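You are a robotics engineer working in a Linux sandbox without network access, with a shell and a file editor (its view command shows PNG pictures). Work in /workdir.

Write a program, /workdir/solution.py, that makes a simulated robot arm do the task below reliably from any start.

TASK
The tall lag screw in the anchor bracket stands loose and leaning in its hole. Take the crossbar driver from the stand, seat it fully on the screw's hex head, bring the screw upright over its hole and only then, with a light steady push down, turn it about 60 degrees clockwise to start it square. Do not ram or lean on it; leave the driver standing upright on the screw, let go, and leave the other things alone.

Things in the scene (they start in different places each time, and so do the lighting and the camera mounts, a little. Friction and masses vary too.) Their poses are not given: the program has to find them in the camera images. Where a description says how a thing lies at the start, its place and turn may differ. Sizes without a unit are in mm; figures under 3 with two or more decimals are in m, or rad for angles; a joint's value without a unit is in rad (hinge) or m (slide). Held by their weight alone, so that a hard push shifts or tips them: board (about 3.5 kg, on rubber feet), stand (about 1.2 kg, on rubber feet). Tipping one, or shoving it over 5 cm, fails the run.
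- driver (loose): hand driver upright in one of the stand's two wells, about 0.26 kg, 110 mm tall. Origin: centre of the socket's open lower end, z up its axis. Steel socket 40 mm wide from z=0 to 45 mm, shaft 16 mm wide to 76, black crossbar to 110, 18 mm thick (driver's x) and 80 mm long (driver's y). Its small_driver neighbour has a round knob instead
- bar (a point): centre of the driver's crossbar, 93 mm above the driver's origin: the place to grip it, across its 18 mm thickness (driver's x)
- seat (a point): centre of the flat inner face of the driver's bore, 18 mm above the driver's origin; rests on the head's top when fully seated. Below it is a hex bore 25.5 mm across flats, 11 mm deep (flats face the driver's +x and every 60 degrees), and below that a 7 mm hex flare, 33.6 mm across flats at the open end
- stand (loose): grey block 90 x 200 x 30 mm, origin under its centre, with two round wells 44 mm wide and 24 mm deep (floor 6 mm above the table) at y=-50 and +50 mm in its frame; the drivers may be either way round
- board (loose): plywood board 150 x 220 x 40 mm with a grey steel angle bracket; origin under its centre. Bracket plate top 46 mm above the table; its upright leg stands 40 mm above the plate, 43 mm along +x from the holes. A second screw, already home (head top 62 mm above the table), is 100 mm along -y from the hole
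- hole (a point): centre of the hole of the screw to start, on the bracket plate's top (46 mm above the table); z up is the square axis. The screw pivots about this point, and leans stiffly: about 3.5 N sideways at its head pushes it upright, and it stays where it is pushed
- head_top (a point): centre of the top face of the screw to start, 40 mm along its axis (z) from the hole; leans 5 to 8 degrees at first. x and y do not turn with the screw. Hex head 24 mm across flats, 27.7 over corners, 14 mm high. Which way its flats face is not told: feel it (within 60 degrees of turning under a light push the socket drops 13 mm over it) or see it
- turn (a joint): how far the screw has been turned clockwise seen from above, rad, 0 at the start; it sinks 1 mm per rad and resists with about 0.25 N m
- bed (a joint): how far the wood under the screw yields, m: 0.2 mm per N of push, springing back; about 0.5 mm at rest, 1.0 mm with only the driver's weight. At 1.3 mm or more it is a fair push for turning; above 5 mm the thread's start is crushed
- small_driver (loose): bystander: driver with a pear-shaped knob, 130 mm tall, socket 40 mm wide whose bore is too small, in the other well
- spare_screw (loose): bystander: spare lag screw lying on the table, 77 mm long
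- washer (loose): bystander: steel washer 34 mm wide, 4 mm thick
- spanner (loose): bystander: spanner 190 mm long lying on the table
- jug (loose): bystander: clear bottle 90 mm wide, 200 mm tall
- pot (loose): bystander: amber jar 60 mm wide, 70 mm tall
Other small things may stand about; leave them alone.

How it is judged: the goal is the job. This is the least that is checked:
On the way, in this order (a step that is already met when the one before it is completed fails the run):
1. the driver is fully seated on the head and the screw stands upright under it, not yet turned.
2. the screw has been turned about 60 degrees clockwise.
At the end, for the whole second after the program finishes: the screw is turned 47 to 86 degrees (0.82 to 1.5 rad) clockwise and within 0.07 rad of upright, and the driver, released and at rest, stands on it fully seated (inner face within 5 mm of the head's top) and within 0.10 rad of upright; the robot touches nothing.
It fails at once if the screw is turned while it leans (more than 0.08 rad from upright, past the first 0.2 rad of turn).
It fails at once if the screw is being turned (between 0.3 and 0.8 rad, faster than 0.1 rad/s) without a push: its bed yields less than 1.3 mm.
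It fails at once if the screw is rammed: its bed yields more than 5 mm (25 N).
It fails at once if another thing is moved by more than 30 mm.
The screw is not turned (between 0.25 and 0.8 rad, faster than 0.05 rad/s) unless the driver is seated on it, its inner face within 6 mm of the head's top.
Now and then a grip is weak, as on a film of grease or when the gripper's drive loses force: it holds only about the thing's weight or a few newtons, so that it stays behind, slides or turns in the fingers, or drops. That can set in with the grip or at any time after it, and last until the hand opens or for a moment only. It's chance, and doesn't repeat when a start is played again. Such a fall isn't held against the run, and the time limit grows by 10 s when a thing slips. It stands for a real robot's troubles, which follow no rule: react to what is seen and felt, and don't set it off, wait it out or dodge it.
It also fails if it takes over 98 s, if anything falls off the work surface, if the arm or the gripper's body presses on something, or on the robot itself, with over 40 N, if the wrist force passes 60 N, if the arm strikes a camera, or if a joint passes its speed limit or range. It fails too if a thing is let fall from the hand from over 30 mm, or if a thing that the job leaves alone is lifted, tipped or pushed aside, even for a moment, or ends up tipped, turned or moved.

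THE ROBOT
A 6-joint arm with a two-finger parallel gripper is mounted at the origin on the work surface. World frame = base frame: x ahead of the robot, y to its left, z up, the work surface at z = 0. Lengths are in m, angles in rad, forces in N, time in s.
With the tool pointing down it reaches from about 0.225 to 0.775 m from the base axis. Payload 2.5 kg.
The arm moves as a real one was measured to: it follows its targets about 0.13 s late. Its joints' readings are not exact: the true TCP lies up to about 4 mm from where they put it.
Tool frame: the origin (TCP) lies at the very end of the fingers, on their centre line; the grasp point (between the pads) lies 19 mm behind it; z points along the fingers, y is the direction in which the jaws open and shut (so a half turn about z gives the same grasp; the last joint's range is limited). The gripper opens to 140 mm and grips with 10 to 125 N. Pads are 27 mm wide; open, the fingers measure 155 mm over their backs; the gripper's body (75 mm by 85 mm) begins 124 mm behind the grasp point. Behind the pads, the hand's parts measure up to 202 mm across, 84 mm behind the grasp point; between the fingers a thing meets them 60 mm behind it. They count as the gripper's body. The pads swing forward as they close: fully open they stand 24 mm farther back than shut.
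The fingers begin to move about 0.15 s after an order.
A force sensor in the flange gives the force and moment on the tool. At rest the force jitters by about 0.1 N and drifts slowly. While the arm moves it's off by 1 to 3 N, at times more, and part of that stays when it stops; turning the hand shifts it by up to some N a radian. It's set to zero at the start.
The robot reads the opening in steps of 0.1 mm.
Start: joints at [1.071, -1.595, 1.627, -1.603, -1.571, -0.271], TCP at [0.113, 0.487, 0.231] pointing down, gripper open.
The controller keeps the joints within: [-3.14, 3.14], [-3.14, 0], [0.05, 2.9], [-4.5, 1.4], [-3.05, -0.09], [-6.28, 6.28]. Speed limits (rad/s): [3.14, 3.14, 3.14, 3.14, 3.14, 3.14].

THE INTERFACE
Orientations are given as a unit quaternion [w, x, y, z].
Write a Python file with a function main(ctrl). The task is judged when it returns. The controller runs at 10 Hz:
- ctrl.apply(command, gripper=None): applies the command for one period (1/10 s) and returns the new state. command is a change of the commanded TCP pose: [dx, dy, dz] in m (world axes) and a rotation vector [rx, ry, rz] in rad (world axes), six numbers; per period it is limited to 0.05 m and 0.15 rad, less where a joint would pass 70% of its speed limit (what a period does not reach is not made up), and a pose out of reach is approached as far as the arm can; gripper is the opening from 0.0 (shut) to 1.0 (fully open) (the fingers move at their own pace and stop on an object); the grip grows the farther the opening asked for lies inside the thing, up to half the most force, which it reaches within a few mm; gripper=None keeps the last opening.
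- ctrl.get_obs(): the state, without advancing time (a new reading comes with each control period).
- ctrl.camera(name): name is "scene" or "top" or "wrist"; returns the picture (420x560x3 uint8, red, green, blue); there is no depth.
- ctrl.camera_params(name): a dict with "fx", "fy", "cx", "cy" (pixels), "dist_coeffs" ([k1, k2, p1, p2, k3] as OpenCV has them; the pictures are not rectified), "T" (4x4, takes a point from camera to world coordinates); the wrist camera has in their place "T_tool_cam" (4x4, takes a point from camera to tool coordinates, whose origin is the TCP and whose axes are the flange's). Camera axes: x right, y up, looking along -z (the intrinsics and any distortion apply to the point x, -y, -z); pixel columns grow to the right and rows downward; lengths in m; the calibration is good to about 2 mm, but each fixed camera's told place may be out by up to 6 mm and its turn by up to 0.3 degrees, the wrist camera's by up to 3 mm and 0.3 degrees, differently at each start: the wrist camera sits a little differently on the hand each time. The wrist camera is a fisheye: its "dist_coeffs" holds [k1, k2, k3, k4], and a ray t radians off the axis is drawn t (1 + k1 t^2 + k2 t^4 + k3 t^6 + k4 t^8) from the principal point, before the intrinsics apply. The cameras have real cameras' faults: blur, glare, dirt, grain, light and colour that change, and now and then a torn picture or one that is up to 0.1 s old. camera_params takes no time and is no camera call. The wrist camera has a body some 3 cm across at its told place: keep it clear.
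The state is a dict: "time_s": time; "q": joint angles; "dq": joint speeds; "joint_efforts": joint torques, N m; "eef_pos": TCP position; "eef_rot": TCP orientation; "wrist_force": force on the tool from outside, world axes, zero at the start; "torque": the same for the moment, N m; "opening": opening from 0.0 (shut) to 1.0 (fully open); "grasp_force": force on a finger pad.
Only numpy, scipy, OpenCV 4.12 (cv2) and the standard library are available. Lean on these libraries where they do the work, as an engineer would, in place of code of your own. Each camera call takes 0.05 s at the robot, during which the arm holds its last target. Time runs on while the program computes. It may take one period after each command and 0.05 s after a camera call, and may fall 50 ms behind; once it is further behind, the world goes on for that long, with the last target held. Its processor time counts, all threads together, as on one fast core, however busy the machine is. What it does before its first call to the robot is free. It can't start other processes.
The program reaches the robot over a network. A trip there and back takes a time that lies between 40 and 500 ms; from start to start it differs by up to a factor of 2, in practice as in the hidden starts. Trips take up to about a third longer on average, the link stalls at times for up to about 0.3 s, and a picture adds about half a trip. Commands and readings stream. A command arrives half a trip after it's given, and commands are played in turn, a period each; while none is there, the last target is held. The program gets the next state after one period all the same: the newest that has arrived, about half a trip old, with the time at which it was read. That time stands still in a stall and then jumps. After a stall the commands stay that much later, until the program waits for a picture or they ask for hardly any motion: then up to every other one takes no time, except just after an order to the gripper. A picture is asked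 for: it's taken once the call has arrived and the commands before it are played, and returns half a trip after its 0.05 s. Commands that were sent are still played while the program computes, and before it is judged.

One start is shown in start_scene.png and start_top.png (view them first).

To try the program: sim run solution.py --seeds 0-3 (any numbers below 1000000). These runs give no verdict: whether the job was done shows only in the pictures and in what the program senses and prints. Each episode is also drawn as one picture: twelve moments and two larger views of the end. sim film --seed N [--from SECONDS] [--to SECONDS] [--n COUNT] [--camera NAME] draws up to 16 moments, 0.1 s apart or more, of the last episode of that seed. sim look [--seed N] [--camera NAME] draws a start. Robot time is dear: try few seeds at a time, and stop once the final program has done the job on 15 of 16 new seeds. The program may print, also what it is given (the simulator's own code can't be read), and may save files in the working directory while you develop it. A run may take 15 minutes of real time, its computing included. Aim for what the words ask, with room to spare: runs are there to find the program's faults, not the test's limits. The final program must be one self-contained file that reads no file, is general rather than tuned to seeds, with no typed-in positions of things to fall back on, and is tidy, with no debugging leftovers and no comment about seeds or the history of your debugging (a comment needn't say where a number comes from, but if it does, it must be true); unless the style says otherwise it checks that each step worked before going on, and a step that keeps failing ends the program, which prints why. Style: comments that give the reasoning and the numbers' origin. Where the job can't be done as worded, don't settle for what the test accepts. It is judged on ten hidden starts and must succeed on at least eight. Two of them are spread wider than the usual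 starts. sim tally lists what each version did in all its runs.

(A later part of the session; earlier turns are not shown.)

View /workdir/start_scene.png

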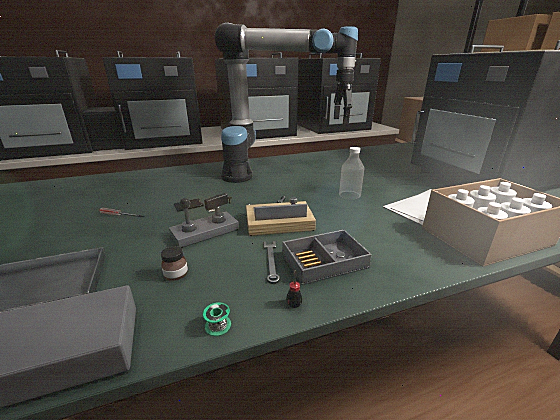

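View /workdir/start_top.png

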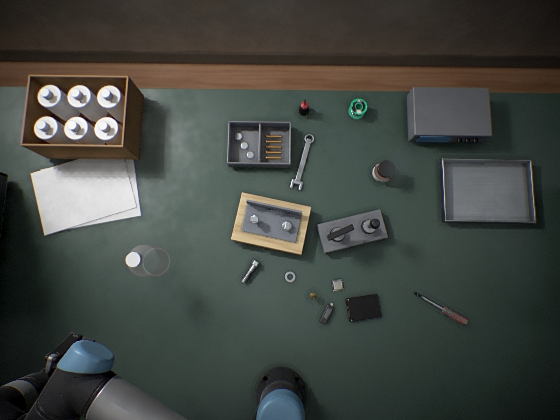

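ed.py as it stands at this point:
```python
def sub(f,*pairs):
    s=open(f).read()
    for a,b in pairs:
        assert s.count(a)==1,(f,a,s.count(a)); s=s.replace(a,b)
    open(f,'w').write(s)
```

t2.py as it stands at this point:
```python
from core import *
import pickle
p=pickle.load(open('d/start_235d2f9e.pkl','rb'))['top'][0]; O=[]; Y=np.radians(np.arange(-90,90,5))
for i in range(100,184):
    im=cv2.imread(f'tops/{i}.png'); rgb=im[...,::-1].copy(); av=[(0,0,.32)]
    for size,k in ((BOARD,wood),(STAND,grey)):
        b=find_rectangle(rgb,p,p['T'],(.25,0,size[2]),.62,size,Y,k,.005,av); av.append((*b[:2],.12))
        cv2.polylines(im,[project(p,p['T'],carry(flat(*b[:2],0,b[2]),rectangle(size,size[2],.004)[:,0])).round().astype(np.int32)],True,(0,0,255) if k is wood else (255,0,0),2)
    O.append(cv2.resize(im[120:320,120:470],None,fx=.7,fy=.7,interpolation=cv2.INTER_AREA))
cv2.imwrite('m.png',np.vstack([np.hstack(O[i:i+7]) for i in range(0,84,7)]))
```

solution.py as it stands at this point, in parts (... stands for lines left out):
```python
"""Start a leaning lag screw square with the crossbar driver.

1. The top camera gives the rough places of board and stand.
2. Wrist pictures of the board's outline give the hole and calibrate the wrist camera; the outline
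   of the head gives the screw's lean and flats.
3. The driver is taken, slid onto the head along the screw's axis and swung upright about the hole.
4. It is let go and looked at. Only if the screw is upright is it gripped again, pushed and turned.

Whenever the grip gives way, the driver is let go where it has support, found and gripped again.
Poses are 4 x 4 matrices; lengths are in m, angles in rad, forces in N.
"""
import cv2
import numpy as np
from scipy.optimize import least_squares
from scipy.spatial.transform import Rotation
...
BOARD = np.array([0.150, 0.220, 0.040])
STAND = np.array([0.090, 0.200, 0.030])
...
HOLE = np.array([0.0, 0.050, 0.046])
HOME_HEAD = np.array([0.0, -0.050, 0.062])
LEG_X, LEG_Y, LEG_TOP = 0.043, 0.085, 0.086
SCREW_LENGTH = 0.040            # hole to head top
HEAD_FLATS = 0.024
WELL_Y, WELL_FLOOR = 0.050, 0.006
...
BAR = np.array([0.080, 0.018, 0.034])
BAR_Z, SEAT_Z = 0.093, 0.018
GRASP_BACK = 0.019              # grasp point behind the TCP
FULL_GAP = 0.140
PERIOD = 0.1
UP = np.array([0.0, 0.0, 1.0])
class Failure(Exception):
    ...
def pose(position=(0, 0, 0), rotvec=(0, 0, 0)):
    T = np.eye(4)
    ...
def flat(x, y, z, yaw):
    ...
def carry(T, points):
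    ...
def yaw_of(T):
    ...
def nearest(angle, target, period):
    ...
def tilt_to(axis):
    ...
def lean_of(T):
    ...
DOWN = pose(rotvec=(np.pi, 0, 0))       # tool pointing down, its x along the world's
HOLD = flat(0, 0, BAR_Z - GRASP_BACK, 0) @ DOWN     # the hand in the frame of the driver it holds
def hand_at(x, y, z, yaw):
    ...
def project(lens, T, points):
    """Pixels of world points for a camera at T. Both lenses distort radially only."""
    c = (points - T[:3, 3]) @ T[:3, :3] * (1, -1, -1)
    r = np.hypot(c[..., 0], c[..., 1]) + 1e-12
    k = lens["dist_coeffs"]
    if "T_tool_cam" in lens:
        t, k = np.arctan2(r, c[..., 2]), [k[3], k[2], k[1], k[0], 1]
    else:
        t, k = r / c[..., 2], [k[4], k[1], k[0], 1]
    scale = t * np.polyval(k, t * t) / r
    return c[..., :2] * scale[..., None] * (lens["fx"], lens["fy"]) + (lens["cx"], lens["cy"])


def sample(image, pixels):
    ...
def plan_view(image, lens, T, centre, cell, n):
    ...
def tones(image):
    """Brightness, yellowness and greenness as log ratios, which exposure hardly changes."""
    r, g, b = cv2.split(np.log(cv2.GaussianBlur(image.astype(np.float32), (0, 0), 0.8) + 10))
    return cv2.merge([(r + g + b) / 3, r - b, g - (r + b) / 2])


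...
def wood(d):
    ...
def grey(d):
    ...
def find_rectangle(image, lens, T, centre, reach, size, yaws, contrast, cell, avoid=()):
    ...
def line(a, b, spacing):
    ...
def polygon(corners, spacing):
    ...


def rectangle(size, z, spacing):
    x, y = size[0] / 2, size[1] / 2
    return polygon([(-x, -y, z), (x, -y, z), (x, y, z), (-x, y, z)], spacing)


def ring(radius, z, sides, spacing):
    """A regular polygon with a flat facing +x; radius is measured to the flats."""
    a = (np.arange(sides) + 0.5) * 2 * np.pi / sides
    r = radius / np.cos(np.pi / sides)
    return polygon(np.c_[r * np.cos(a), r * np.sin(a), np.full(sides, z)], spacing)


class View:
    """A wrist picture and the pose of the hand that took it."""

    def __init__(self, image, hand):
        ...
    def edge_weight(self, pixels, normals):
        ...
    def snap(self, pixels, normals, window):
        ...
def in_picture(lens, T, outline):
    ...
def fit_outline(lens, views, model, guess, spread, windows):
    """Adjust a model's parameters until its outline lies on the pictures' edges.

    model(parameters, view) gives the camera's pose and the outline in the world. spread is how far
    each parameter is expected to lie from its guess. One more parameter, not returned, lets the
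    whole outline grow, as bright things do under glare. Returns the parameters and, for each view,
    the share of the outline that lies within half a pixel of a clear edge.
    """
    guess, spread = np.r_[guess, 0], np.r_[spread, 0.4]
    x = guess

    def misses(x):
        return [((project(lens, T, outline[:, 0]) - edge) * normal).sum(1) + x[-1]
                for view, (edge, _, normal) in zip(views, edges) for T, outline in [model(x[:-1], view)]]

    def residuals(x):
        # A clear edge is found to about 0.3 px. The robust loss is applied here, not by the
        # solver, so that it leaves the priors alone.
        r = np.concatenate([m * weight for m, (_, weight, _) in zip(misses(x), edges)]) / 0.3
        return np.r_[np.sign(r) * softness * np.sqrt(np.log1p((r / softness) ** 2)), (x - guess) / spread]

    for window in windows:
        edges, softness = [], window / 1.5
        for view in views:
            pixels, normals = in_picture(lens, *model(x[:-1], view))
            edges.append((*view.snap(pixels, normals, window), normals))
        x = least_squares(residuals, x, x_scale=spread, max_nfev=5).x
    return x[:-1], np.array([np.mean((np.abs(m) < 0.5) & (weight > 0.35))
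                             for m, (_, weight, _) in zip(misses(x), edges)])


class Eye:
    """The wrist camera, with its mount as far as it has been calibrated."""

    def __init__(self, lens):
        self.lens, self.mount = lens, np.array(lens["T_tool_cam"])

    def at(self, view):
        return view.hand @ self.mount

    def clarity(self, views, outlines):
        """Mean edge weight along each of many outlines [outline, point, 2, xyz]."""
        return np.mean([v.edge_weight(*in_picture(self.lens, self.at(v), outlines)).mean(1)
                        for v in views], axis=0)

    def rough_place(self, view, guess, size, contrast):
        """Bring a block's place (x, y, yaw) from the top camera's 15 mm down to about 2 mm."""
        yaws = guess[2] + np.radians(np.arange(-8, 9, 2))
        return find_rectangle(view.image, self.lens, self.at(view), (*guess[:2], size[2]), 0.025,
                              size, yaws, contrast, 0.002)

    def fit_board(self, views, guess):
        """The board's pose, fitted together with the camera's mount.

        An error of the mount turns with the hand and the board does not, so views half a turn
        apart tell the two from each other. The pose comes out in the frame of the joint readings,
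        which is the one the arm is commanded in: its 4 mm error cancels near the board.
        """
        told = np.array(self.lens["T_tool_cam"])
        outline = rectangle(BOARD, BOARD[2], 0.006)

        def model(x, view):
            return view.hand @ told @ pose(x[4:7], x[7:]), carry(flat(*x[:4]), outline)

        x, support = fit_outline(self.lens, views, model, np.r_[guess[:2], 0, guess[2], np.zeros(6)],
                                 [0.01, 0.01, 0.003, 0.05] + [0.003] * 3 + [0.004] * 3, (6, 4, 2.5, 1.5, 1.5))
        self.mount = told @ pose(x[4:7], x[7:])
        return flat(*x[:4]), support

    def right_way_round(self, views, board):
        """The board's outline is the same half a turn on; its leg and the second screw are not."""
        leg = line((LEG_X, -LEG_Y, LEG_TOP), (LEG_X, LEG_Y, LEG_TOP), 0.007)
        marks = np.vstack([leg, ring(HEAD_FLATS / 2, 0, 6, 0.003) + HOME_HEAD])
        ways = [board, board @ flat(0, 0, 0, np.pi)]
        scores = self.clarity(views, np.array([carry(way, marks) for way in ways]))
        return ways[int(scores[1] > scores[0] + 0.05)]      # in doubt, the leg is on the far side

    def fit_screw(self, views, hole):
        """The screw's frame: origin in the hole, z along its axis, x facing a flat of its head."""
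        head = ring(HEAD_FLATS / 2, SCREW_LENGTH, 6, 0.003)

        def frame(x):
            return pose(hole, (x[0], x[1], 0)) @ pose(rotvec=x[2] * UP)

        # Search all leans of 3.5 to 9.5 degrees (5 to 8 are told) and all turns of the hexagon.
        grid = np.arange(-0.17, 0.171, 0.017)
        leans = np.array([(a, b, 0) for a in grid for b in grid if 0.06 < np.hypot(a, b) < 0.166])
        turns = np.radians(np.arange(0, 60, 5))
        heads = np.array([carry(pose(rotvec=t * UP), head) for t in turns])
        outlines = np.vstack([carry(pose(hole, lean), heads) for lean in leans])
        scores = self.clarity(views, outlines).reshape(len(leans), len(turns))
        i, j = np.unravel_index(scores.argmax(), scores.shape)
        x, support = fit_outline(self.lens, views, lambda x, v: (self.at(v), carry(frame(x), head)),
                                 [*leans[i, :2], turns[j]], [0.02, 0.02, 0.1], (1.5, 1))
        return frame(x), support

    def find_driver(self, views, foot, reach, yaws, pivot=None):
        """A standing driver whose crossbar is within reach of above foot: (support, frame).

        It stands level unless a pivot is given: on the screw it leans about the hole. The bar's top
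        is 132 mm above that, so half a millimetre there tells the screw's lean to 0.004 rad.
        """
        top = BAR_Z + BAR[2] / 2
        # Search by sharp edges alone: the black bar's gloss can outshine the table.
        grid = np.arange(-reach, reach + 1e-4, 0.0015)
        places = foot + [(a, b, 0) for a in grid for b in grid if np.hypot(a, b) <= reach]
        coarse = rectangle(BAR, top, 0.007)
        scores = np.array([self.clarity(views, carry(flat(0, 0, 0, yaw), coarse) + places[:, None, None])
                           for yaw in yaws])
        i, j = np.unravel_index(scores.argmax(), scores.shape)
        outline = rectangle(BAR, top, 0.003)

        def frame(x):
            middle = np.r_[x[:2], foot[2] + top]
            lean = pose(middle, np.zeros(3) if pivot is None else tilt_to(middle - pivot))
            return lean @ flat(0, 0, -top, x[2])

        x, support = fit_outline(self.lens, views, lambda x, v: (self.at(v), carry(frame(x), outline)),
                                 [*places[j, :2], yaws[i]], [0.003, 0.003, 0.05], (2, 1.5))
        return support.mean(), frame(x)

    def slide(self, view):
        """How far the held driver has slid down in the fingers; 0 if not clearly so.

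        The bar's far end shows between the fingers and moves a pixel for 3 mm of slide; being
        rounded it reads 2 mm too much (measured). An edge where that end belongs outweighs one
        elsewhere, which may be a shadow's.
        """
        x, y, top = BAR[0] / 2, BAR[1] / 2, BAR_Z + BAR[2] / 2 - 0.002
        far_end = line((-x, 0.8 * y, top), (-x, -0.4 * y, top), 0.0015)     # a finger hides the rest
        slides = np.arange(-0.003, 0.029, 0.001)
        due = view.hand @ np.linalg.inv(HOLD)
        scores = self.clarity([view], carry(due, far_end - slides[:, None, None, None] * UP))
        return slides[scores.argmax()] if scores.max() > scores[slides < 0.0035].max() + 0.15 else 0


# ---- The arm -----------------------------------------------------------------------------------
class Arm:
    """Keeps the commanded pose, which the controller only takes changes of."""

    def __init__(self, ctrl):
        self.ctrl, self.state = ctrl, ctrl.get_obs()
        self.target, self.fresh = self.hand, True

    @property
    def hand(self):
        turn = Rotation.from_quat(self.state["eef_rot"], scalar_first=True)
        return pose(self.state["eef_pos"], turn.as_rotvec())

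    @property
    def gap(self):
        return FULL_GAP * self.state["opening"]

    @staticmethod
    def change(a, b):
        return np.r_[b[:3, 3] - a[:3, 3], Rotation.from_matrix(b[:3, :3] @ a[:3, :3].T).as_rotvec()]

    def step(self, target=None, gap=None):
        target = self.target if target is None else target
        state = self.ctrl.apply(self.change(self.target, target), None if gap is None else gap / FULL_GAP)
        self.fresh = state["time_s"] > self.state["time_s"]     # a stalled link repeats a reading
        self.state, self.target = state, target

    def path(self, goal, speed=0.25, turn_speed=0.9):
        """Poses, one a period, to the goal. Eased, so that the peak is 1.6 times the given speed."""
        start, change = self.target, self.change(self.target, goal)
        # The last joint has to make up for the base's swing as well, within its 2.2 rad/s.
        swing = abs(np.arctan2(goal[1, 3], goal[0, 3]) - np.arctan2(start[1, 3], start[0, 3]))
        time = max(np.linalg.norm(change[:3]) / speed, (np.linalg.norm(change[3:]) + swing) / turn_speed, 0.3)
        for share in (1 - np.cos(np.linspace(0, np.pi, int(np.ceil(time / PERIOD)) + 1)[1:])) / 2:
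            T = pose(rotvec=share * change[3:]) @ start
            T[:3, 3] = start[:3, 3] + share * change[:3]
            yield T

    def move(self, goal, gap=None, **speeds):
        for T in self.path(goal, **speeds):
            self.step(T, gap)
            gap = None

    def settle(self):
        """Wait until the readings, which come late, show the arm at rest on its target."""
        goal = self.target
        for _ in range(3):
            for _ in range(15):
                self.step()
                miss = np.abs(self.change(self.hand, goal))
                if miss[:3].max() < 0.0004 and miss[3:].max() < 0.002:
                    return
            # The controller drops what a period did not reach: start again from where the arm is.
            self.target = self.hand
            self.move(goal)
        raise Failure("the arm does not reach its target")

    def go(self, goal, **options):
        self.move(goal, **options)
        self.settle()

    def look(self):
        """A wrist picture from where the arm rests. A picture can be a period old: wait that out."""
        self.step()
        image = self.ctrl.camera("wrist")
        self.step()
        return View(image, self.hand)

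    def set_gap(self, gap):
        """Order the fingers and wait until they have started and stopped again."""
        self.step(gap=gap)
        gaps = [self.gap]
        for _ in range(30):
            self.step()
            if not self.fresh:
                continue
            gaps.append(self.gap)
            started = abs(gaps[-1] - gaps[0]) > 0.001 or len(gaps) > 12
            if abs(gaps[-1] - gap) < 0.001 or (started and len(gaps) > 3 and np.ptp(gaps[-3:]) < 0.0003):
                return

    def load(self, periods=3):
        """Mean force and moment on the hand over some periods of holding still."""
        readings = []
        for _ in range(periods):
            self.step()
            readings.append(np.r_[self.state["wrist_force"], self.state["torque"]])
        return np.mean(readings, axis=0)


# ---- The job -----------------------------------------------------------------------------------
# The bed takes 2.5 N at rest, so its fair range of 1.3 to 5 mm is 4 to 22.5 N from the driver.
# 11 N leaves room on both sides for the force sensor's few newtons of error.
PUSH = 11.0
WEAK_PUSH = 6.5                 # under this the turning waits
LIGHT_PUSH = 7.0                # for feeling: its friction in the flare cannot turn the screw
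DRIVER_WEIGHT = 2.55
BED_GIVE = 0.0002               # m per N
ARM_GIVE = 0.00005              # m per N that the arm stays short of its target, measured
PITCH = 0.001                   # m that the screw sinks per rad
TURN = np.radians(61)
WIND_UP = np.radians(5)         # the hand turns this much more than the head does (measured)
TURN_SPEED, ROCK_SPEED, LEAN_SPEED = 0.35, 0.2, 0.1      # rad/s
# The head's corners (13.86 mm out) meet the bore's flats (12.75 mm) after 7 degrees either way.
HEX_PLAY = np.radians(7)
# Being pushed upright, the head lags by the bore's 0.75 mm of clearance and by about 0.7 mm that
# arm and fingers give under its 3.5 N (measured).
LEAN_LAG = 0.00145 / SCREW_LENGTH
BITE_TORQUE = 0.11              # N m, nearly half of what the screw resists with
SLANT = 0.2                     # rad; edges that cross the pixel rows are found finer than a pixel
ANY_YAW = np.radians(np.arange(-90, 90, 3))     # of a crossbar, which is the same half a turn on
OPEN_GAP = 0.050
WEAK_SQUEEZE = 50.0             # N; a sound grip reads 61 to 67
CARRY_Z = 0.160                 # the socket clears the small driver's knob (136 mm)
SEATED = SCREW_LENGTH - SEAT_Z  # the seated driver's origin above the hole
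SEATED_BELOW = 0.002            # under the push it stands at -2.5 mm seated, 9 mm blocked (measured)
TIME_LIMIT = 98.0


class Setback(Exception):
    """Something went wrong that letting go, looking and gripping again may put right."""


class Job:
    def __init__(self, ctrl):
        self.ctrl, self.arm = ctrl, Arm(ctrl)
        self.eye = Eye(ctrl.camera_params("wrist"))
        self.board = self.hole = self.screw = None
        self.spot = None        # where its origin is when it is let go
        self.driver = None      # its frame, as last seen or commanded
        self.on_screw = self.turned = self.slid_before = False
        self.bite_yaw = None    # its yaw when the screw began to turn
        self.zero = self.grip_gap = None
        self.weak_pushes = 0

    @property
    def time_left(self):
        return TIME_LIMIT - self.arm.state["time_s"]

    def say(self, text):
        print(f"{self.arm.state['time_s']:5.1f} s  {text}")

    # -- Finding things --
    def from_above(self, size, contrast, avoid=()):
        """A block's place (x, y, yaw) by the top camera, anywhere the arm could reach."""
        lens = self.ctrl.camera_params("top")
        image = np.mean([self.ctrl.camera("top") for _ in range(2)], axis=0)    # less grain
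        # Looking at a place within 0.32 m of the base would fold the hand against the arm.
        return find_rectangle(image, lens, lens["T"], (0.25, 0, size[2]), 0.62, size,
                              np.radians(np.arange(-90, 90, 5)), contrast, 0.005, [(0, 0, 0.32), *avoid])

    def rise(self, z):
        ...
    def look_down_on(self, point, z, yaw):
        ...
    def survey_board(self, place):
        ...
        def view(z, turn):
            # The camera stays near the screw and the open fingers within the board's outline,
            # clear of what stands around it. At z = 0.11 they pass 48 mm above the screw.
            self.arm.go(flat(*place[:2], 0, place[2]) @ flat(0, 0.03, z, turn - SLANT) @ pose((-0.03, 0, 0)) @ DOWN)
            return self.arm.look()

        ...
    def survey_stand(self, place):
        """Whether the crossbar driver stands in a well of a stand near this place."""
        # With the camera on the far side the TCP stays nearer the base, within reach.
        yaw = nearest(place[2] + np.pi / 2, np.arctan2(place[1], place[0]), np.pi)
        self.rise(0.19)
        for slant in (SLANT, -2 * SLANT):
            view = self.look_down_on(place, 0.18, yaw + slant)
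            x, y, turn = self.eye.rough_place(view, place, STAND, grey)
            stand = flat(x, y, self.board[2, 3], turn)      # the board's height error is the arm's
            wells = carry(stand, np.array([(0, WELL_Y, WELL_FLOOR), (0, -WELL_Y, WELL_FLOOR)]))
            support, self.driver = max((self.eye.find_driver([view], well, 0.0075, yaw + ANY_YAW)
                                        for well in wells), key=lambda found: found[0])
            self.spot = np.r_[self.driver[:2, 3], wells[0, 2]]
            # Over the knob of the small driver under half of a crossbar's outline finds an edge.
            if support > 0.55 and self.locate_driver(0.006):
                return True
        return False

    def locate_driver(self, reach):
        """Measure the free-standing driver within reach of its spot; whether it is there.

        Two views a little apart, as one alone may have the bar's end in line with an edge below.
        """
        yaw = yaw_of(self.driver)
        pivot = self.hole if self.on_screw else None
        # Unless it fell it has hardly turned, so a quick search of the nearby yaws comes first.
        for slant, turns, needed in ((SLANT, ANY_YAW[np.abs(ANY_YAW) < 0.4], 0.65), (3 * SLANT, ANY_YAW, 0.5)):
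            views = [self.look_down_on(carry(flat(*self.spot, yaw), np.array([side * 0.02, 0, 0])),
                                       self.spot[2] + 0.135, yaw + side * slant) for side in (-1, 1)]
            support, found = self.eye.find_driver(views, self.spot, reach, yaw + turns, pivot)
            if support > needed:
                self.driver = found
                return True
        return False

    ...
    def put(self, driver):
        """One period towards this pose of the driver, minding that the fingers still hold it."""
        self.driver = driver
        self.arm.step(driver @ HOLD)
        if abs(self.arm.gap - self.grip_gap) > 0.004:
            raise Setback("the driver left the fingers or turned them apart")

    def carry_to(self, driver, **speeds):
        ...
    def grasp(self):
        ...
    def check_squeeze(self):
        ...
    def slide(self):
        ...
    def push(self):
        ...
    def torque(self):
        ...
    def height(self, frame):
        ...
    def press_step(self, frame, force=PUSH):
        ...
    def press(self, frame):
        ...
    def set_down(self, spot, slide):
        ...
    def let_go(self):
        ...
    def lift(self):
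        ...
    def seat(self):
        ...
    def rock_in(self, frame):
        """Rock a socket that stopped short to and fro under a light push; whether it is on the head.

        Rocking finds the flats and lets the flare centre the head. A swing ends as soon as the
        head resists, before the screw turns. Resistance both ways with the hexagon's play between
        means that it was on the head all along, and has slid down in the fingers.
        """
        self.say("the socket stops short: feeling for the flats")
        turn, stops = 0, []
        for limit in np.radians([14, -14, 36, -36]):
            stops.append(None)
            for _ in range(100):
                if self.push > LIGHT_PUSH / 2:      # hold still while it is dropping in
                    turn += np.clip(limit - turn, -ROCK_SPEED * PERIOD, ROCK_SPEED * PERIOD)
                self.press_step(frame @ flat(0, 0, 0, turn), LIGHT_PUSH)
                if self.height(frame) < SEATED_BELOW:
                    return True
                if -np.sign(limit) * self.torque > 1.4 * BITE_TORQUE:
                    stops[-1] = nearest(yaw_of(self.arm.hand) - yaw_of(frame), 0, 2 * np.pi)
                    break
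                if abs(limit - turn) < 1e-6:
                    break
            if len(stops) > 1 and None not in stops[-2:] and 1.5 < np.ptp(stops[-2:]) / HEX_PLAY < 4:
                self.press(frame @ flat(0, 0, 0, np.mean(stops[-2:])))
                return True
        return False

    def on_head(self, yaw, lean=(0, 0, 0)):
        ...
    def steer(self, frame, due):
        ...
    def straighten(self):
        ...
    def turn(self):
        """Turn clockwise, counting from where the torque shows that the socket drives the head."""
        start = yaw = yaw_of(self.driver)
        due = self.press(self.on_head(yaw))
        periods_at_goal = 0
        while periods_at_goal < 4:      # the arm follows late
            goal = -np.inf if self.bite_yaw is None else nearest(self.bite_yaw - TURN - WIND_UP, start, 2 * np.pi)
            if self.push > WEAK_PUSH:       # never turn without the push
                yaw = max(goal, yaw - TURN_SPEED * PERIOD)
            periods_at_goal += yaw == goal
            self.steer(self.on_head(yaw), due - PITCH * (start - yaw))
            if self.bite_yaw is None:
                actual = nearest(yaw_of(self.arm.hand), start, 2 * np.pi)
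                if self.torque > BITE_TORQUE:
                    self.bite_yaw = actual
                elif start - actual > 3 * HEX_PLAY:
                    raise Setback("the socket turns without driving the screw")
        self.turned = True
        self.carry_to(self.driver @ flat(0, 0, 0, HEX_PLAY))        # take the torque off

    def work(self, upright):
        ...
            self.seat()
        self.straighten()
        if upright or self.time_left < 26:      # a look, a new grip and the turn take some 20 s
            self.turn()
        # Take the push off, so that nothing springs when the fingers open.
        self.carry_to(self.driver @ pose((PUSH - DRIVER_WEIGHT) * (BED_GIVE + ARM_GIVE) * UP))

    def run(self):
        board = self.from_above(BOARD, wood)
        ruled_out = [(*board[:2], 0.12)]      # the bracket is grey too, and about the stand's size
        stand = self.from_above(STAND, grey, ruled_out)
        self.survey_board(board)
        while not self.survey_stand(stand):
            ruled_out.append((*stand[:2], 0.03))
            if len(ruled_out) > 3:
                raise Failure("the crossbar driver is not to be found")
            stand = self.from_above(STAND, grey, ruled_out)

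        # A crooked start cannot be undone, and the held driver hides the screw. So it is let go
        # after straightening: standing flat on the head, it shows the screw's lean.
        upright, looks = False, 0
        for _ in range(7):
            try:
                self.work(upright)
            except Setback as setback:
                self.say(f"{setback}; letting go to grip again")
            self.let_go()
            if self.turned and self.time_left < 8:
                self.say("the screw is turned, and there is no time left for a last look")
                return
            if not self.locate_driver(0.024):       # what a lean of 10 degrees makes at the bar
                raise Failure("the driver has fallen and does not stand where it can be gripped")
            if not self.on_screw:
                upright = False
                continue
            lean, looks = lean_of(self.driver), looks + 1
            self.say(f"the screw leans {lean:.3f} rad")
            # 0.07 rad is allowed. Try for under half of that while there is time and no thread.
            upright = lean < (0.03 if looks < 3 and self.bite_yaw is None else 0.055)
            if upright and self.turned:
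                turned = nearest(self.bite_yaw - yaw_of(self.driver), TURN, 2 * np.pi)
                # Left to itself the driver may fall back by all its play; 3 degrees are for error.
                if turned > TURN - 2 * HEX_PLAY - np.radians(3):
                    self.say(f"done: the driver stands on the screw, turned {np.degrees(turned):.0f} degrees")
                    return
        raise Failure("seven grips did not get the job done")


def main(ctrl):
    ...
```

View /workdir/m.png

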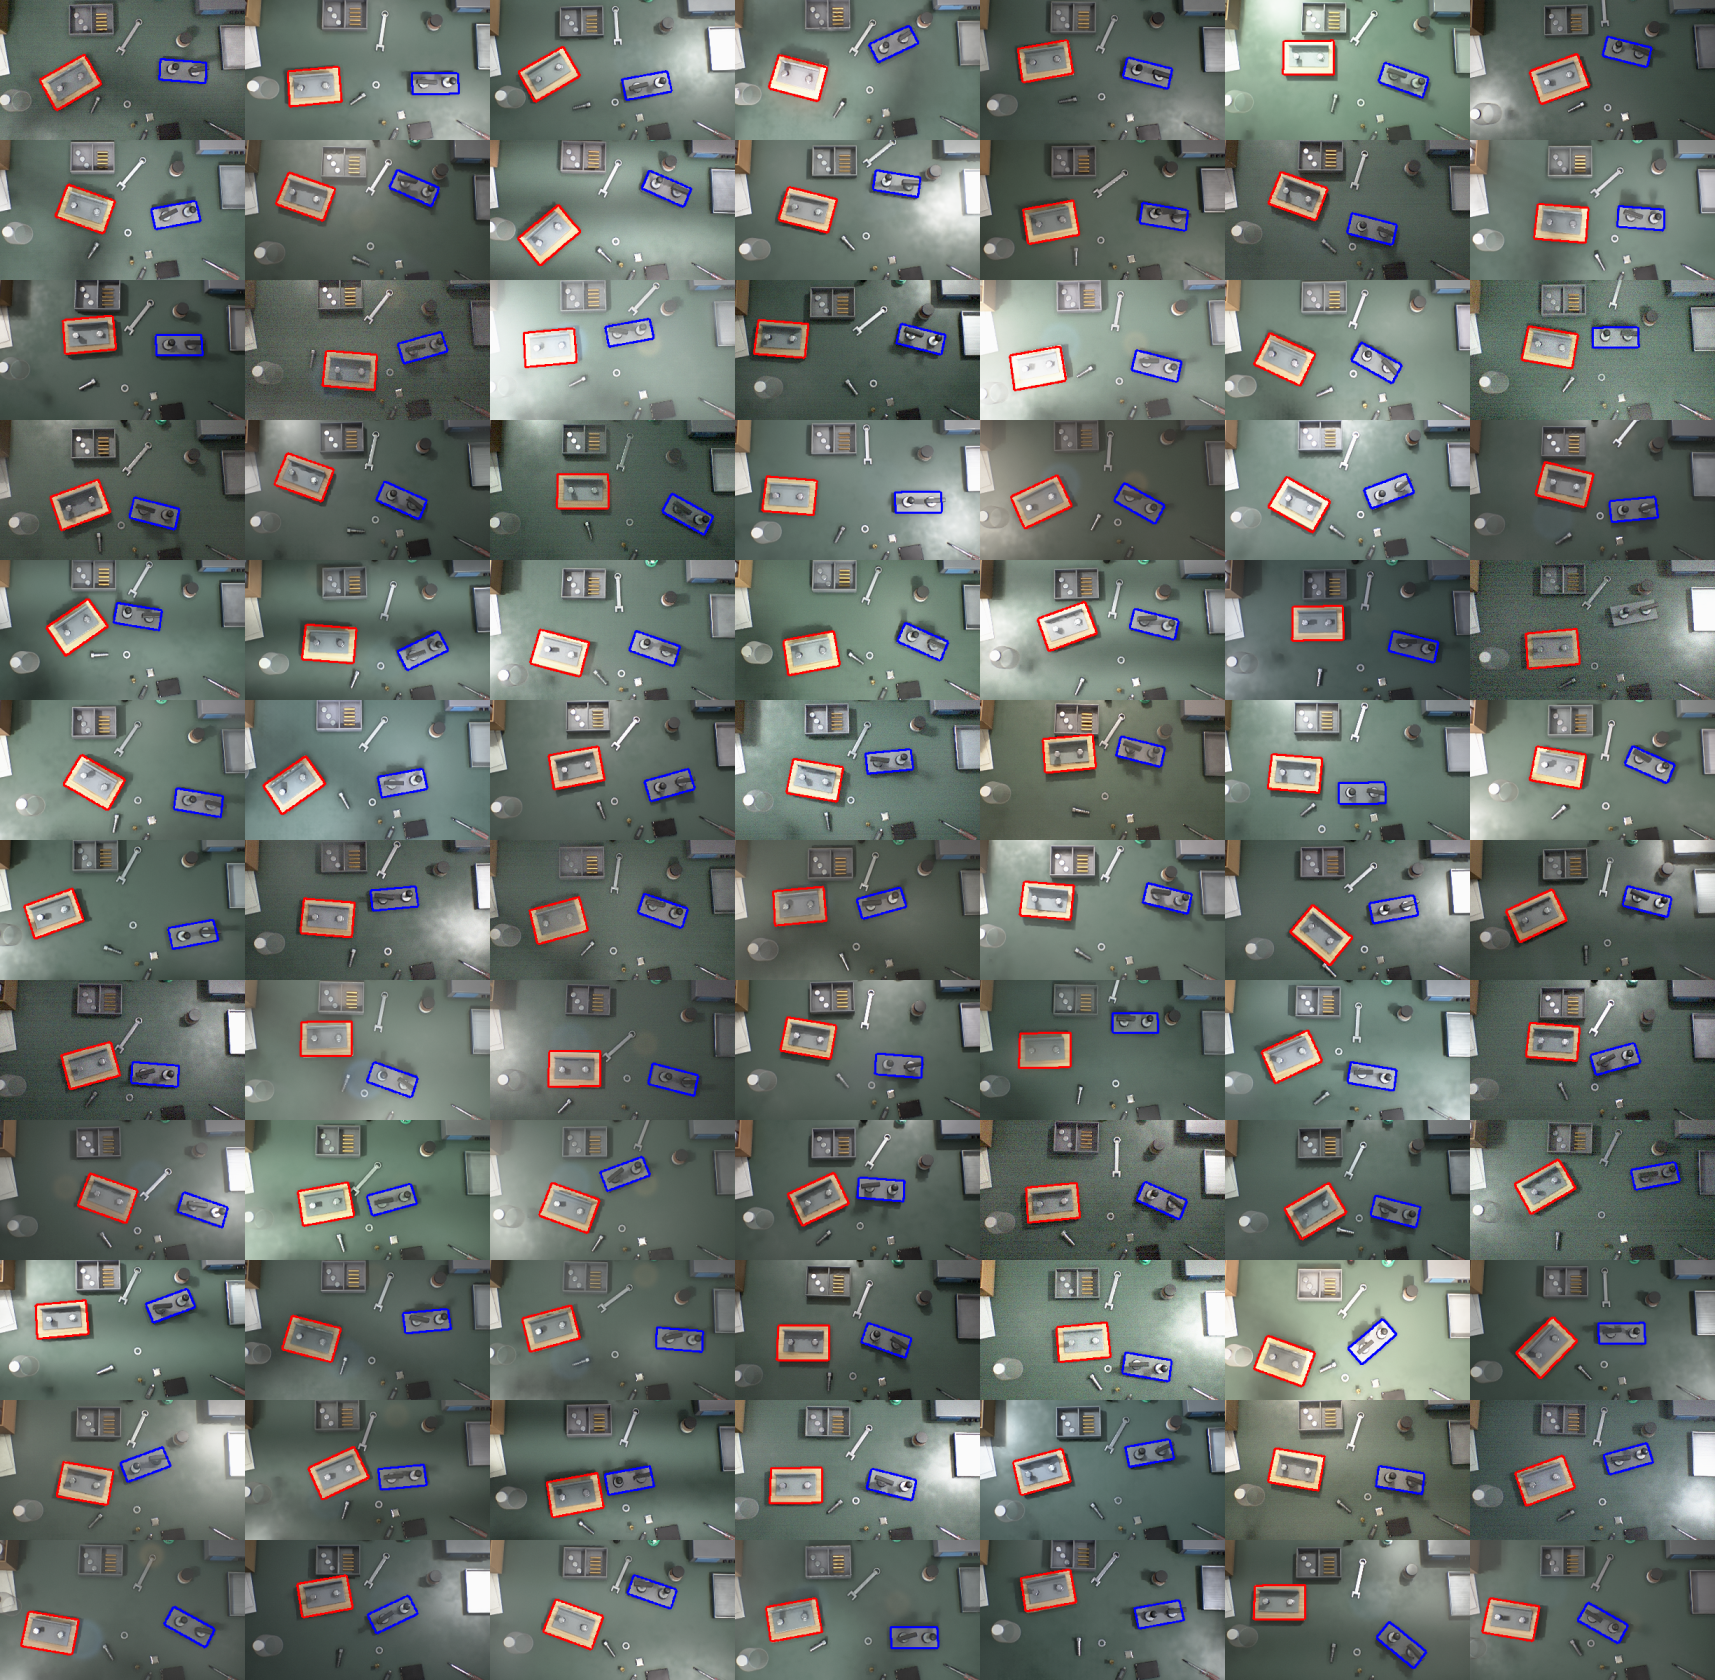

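```bash
cd /workdir; python3 - <<'E'
from ed import sub
sub('core.py',
("    r, g, b = cv2.split(np.log(cv2.GaussianBlur(image.astype(np.float32), (0, 0), 0.8) + 10))","    floor = 30      # grey levels; without it the grain of dark corners looks like colour\n    r, g, b = cv2.split(np.log(cv2.GaussianBlur(image.astype(np.float32), (0, 0), 0.8) + floor))"),
('''def ring(radius, z, sides, spacing):
    """A regular polygon with a flat facing +x; radius is measured to the flats."""
    a = (np.arange(sides) + 0.5) * 2 * np.pi / sides
    r = radius / np.cos(np.pi / sides)
    return polygon(np.c_[r * np.cos(a), r * np.sin(a), np.full(sides, z)], spacing)
''','''def hex_head(centre):
    """The top of a screw's head, a flat facing +x."""
    a = np.radians(np.arange(30, 360, 60))
    return polygon(centre + HEAD_FLATS / np.sqrt(3) * np.c_[np.cos(a), np.sin(a), 0 * a], 0.003)
'''),
("ring(HEAD_FLATS / 2, 0, 6, 0.003) + HOME_HEAD","hex_head(HOME_HEAD)"),
("ring(HEAD_FLATS / 2, SCREW_LENGTH, 6, 0.003)","hex_head(SCREW_LENGTH * UP)"),
("Both lenses distort radially only.","The lenses' told distortion is radial only."),
("4. It is let go and looked at. Only if the screw is upright is it gripped again, pushed and turned.","4. It is let go and looked at, to see that the screw is upright; then gripped, pushed and turned."),
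('''        x, support = fit_outline(self.lens, views, model, np.r_[guess[:2], 0, guess[2], np.zeros(6)],
                                 [0.01, 0.01, 0.003, 0.05] + [0.003] * 3 + [0.004] * 3, (6, 4, 2.5, 1.5, 1.5))
''','''        # x, y, z and yaw of the board; shift and turn of the mount (told good to 3 mm and 0.3 degrees).
        spread = [0.01, 0.01, 0.003, 0.05] + [0.003] * 3 + [0.004] * 3
        x, support = fit_outline(self.lens, views, model, np.r_[guess[:2], 0, guess[2], np.zeros(6)],
                                 spread, (6, 4, 2.5, 1.5, 1.5))
'''))
s=open('job.py').read()
a=s.index("    def from_above("); b=s.index("    def rise(")
s=s[:a]+'''    def from_above(self, image, size, contrast, avoid=()):
        """A block's place (x, y, yaw) in a top picture, anywhere within reach in front of the arm."""
        lens = self.ctrl.camera_params("top")
        # Looking at a place within 0.32 m of the base would fold the hand against the arm.
        return find_rectangle(image, lens, lens["T"], (0.3, 0, size[2]), 0.56, size,
                              np.radians(np.arange(-90, 90, 5)), contrast, 0.005, [(0, 0, 0.32), *avoid])

'''+s[b:]
a=s.index("    def run(self):"); b=s.index("        # A crooked start")
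s=s[:a]+'''    def survey(self):
        # Taken before the arm gets in the way; the median drops grain and a torn picture.
        top = np.median([self.ctrl.camera("top") for _ in range(3)], axis=0)
        board = self.from_above(top, BOARD, wood)
        self.survey_board(board)
        ruled_out = [(*board[:2], 0.12)]        # the bracket is grey too, and about the stand's size
        for _ in range(3):
            stand = self.from_above(top, STAND, grey, ruled_out)
            if self.survey_stand(stand):
                return
            ruled_out.append((*stand[:2], 0.03))
        raise Failure("the crossbar driver is not to be found")

    def run(self):
        self.survey()
'''+s[b:]
open('job.py','w').write(s)
sub('job.py',
("            self.arm.go(flat(*place[:2], 0, place[2]) @ flat(0, 0.03, z, turn - SLANT) @ pose((-0.03, 0, 0)) @ DOWN)","            over = flat(*place[:2], 0, place[2]) @ flat(0, 0.03, z, turn - SLANT)\n            self.arm.go(over @ hand_at(-0.03, 0, 0, 0))"),
('''        head resists, before the screw turns. Resistance both ways with the hexagon's play between
        means that it was on the head all along, and has slid down in the fingers.''','''        head resists, so the screw turns by a few degrees at most. Resistance both ways with the
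        hexagon's play between means that it was on the head all along, having slid in the fingers.'''),
("        for limit in np.radians([14, -14, 36, -36]):","        for limit in np.radians([14, -14, 36, -36]):     # first across the play, then the whole 60"),
("            # Over the knob of the small driver under half of a crossbar's outline finds an edge.","            # Laid over the small driver, less than half of a crossbar's outline finds an edge."),
("        for slant, turns, needed in ((SLANT, ANY_YAW[np.abs(ANY_YAW) < 0.4], 0.65), (3 * SLANT, ANY_YAW, 0.5)):","        nearby = ANY_YAW[np.abs(ANY_YAW) < 0.4]\n        for slant, turns, needed in ((SLANT, nearby, 0.65), (3 * SLANT, ANY_YAW, 0.5)):"),
("        periods_at_goal = 0\n","        goal, periods_at_goal = -np.inf, 0\n"),
("            goal = -np.inf if self.bite_yaw is None else nearest(self.bite_yaw - TURN - WIND_UP, start, 2 * np.pi)","            if self.bite_yaw is not None:\n                goal = nearest(self.bite_yaw - TURN - WIND_UP, start, 2 * np.pi)"),
("        if abs(self.arm.gap - self.grip_gap) > 0.004:","        if abs(self.arm.gap - self.grip_gap) > 0.004:       # a weak squeeze alone makes 1.5 mm"),
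('''done: the driver stands on the screw, turned {np.degrees(turned):.0f} degrees")''','''done: the driver stands {np.degrees(turned):.0f} degrees on from its bite")'''),
)
E
cat core.py arm.py job.py > solution.py; sed -i 's/(.25,0,size\[2\]),.62/(.3,0,size[2]),.56/' t2.py; python3 t2.py; sed -n 325,550p solution.py; awk 'length>110' solution.py
```

View /workdir/m.png

```text
        top = BAR_Z + BAR[2] / 2
        # Search by sharp edges alone: the black bar's gloss can outshine the table.
        grid = np.arange(-reach, reach + 1e-4, 0.0015)
        places = foot + [(a, b, 0) for a in grid for b in grid if np.hypot(a, b) <= reach]
        coarse = rectangle(BAR, top, 0.007)
        scores = np.array([self.clarity(views, carry(flat(0, 0, 0, yaw), coarse) + places[:, None, None])
                           for yaw in yaws])
        i, j = np.unravel_index(scores.argmax(), scores.shape)
        outline = rectangle(BAR, top, 0.003)

        def frame(x):
            middle = np.r_[x[:2], foot[2] + top]
            lean = pose(middle, np.zeros(3) if pivot is None else tilt_to(middle - pivot))
            return lean @ flat(0, 0, -top, x[2])

        x, support = fit_outline(self.lens, views, lambda x, v: (self.at(v), carry(frame(x), outline)),
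                                 [*places[j, :2], yaws[i]], [0.003, 0.003, 0.05], (2, 1.5))
        return support.mean(), frame(x)

    def slide(self, view):
        """How far the held driver has slid down in the fingers; 0 if not clearly so.

        The bar's far end shows between the fingers and moves a pixel for 3 mm of slide; being
        rounded it reads 2 mm too much (measured). An edge where that end belongs outweighs one
        elsewhere, which may be a shadow's.
        """
        x, y, top = BAR[0] / 2, BAR[1] / 2, BAR_Z + BAR[2] / 2 - 0.002
        far_end = line((-x, 0.8 * y, top), (-x, -0.4 * y, top), 0.0015)     # a finger hides the rest
        slides = np.arange(-0.003, 0.029, 0.001)
        due = view.hand @ np.linalg.inv(HOLD)
        scores = self.clarity([view], carry(due, far_end - slides[:, None, None, None] * UP))
        return slides[scores.argmax()] if scores.max() > scores[slides < 0.0035].max() + 0.15 else 0


# ---- The arm -----------------------------------------------------------------------------------
class Arm:
    """Keeps the commanded pose, which the controller only takes changes of."""

    def __init__(self, ctrl):
        self.ctrl, self.state = ctrl, ctrl.get_obs()
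        self.target, self.fresh = self.hand, True

    @property
    def hand(self):
        turn = Rotation.from_quat(self.state["eef_rot"], scalar_first=True)
        return pose(self.state["eef_pos"], turn.as_rotvec())

    @property
    def gap(self):
        return FULL_GAP * self.state["opening"]

    @staticmethod
    def change(a, b):
        return np.r_[b[:3, 3] - a[:3, 3], Rotation.from_matrix(b[:3, :3] @ a[:3, :3].T).as_rotvec()]

    def step(self, target=None, gap=None):
        target = self.target if target is None else target
        state = self.ctrl.apply(self.change(self.target, target), None if gap is None else gap / FULL_GAP)
        self.fresh = state["time_s"] > self.state["time_s"]     # a stalled link repeats a reading
        self.state, self.target = state, target

    def path(self, goal, speed=0.25, turn_speed=0.9):
        """Poses, one a period, to the goal. Eased, so that the peak is 1.6 times the given speed."""
        start, change = self.target, self.change(self.target, goal)
        # The last joint has to make up for the base's swing as well, within its 2.2 rad/s.
        swing = abs(np.arctan2(goal[1, 3], goal[0, 3]) - np.arctan2(start[1, 3], start[0, 3]))
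        time = max(np.linalg.norm(change[:3]) / speed, (np.linalg.norm(change[3:]) + swing) / turn_speed, 0.3)
        for share in (1 - np.cos(np.linspace(0, np.pi, int(np.ceil(time / PERIOD)) + 1)[1:])) / 2:
            T = pose(rotvec=share * change[3:]) @ start
            T[:3, 3] = start[:3, 3] + share * change[:3]
            yield T

    def move(self, goal, gap=None, **speeds):
        for T in self.path(goal, **speeds):
            self.step(T, gap)
            gap = None

    def settle(self):
        """Wait until the readings, which come late, show the arm at rest on its target."""
        goal = self.target
        for _ in range(3):
            for _ in range(15):
                self.step()
                miss = np.abs(self.change(self.hand, goal))
                if miss[:3].max() < 0.0004 and miss[3:].max() < 0.002:
                    return
            # The controller drops what a period did not reach: start again from where the arm is.
            self.target = self.hand
            self.move(goal)
        raise Failure("the arm does not reach its target")

    def go(self, goal, **options):
        self.move(goal, **options)
        self.settle()

    def look(self):
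        """A wrist picture from where the arm rests. A picture can be a period old: wait that out."""
        self.step()
        image = self.ctrl.camera("wrist")
        self.step()
        return View(image, self.hand)

    def set_gap(self, gap):
        """Order the fingers and wait until they have started and stopped again."""
        self.step(gap=gap)
        gaps = [self.gap]
        for _ in range(30):
            self.step()
            if not self.fresh:
                continue
            gaps.append(self.gap)
            started = abs(gaps[-1] - gaps[0]) > 0.001 or len(gaps) > 12
            if abs(gaps[-1] - gap) < 0.001 or (started and len(gaps) > 3 and np.ptp(gaps[-3:]) < 0.0003):
                return

    def load(self, periods=3):
        """Mean force and moment on the hand over some periods of holding still."""
        readings = []
        for _ in range(periods):
            self.step()
            readings.append(np.r_[self.state["wrist_force"], self.state["torque"]])
        return np.mean(readings, axis=0)


# ---- The job -----------------------------------------------------------------------------------
# The bed takes 2.5 N at rest, so its fair range of 1.3 to 5 mm is 4 to 22.5 N from the driver.
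# 11 N leaves room on both sides for the force sensor's few newtons of error.
PUSH = 11.0
WEAK_PUSH = 6.5                 # under this the turning waits
LIGHT_PUSH = 7.0                # for feeling: its friction in the flare cannot turn the screw
DRIVER_WEIGHT = 2.55
BED_GIVE = 0.0002               # m per N
ARM_GIVE = 0.00005              # m per N that the arm stays short of its target, measured
PITCH = 0.001                   # m that the screw sinks per rad
TURN = np.radians(61)
WIND_UP = np.radians(5)         # the hand turns this much more than the head does (measured)
TURN_SPEED, ROCK_SPEED, LEAN_SPEED = 0.35, 0.2, 0.1      # rad/s
# The head's corners (13.86 mm out) meet the bore's flats (12.75 mm) after 7 degrees either way.
HEX_PLAY = np.radians(7)
# Being pushed upright, the head lags by the bore's 0.75 mm of clearance and by about 0.7 mm that
# arm and fingers give under its 3.5 N (measured).
LEAN_LAG = 0.00145 / SCREW_LENGTH
BITE_TORQUE = 0.11              # N m, nearly half of what the screw resists with
SLANT = 0.2                     # rad; edges that cross the pixel rows are found finer than a pixel
ANY_YAW = np.radians(np.arange(-90, 90, 3))     # of a crossbar, which is the same half a turn on
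OPEN_GAP = 0.050
WEAK_SQUEEZE = 50.0             # N; a sound grip reads 61 to 67
CARRY_Z = 0.160                 # the socket clears the small driver's knob (136 mm)
SEATED = SCREW_LENGTH - SEAT_Z  # the seated driver's origin above the hole
SEATED_BELOW = 0.002            # under the push it stands at -2.5 mm seated, 9 mm blocked (measured)
TIME_LIMIT = 98.0


class Setback(Exception):
    """Something went wrong that letting go, looking and gripping again may put right."""


class Job:
    def __init__(self, ctrl):
        self.ctrl, self.arm = ctrl, Arm(ctrl)
        self.eye = Eye(ctrl.camera_params("wrist"))
        self.board = self.hole = self.screw = None
        self.spot = None        # where its origin is when it is let go
        self.driver = None      # its frame, as last seen or commanded
        self.on_screw = self.turned = self.slid_before = False
        self.bite_yaw = None    # its yaw when the screw began to turn
        self.zero = self.grip_gap = None
        self.weak_pushes = 0

    @property
    def time_left(self):
        return TIME_LIMIT - self.arm.state["time_s"]

    def say(self, text):
        print(f"{self.arm.state['time_s']:5.1f} s  {text}")

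    # -- Finding things --
    def from_above(self, image, size, contrast, avoid=()):
        """A block's place (x, y, yaw) in a top picture, anywhere within reach in front of the arm."""
        lens = self.ctrl.camera_params("top")
        # Looking at a place within 0.32 m of the base would fold the hand against the arm.
        return find_rectangle(image, lens, lens["T"], (0.3, 0, size[2]), 0.56, size,
                              np.radians(np.arange(-90, 90, 5)), contrast, 0.005, [(0, 0, 0.32), *avoid])

    def rise(self, z):
        self.arm.move(pose(max(0, z - self.arm.target[2, 3]) * UP) @ self.arm.target)

    def look_down_on(self, point, z, yaw):
        """A view with the camera, not the TCP, straight above the point."""
        hand = hand_at(point[0], point[1], z, yaw)
        hand[:2, 3] -= hand[:2, :3] @ self.eye.mount[:3, 3]
        self.arm.go(hand, gap=FULL_GAP)
        return self.arm.look()

    def survey_board(self, place):
        """Find the hole and the screw's lean and flats, and calibrate the wrist camera."""
        def view(z, turn):
            # The camera stays near the screw and the open fingers within the board's outline,
            # clear of what stands around it. At z = 0.11 they pass 48 mm above the screw.
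            over = flat(*place[:2], 0, place[2]) @ flat(0, 0.03, z, turn - SLANT)
            self.arm.go(over @ hand_at(-0.03, 0, 0, 0))
            return self.arm.look()

        self.rise(0.26)         # over the 200 mm bottle
        high, close = view(0.25, np.pi), []
        place = self.eye.rough_place(high, place, BOARD, wood)
        # Glare depends on where the camera is: if too few views are good, take more from between.
        for turns, needed in (((1, 0.5, 0), 0.6), ((0.25, 0.75), 0.45)):
            close += [view(0.11, turn * np.pi) for turn in turns]
            self.board, support = self.eye.fit_board(close + [high], place)
            good = [v for v, share in zip(close, support) if share > needed]
            if len(good) < 3:
                continue
            self.board = self.eye.right_way_round(good, self.board)
            place = (*self.board[:2, 3], yaw_of(self.board))
            self.hole = carry(self.board, HOLE)
            self.screw, support = self.eye.fit_screw(good, self.hole)
            self.say(f"found the screw, leaning {lean_of(self.screw):.3f} rad")
            if np.sort(support)[-2] > 0.6:
                break
        if len(good) < 3:
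            raise Failure("the board cannot be made out in the wrist pictures")

    def survey_stand(self, place):
        """Whether the crossbar driver stands in a well of a stand near this place."""
        # With the camera on the far side the TCP stays nearer the base, within reach.
```

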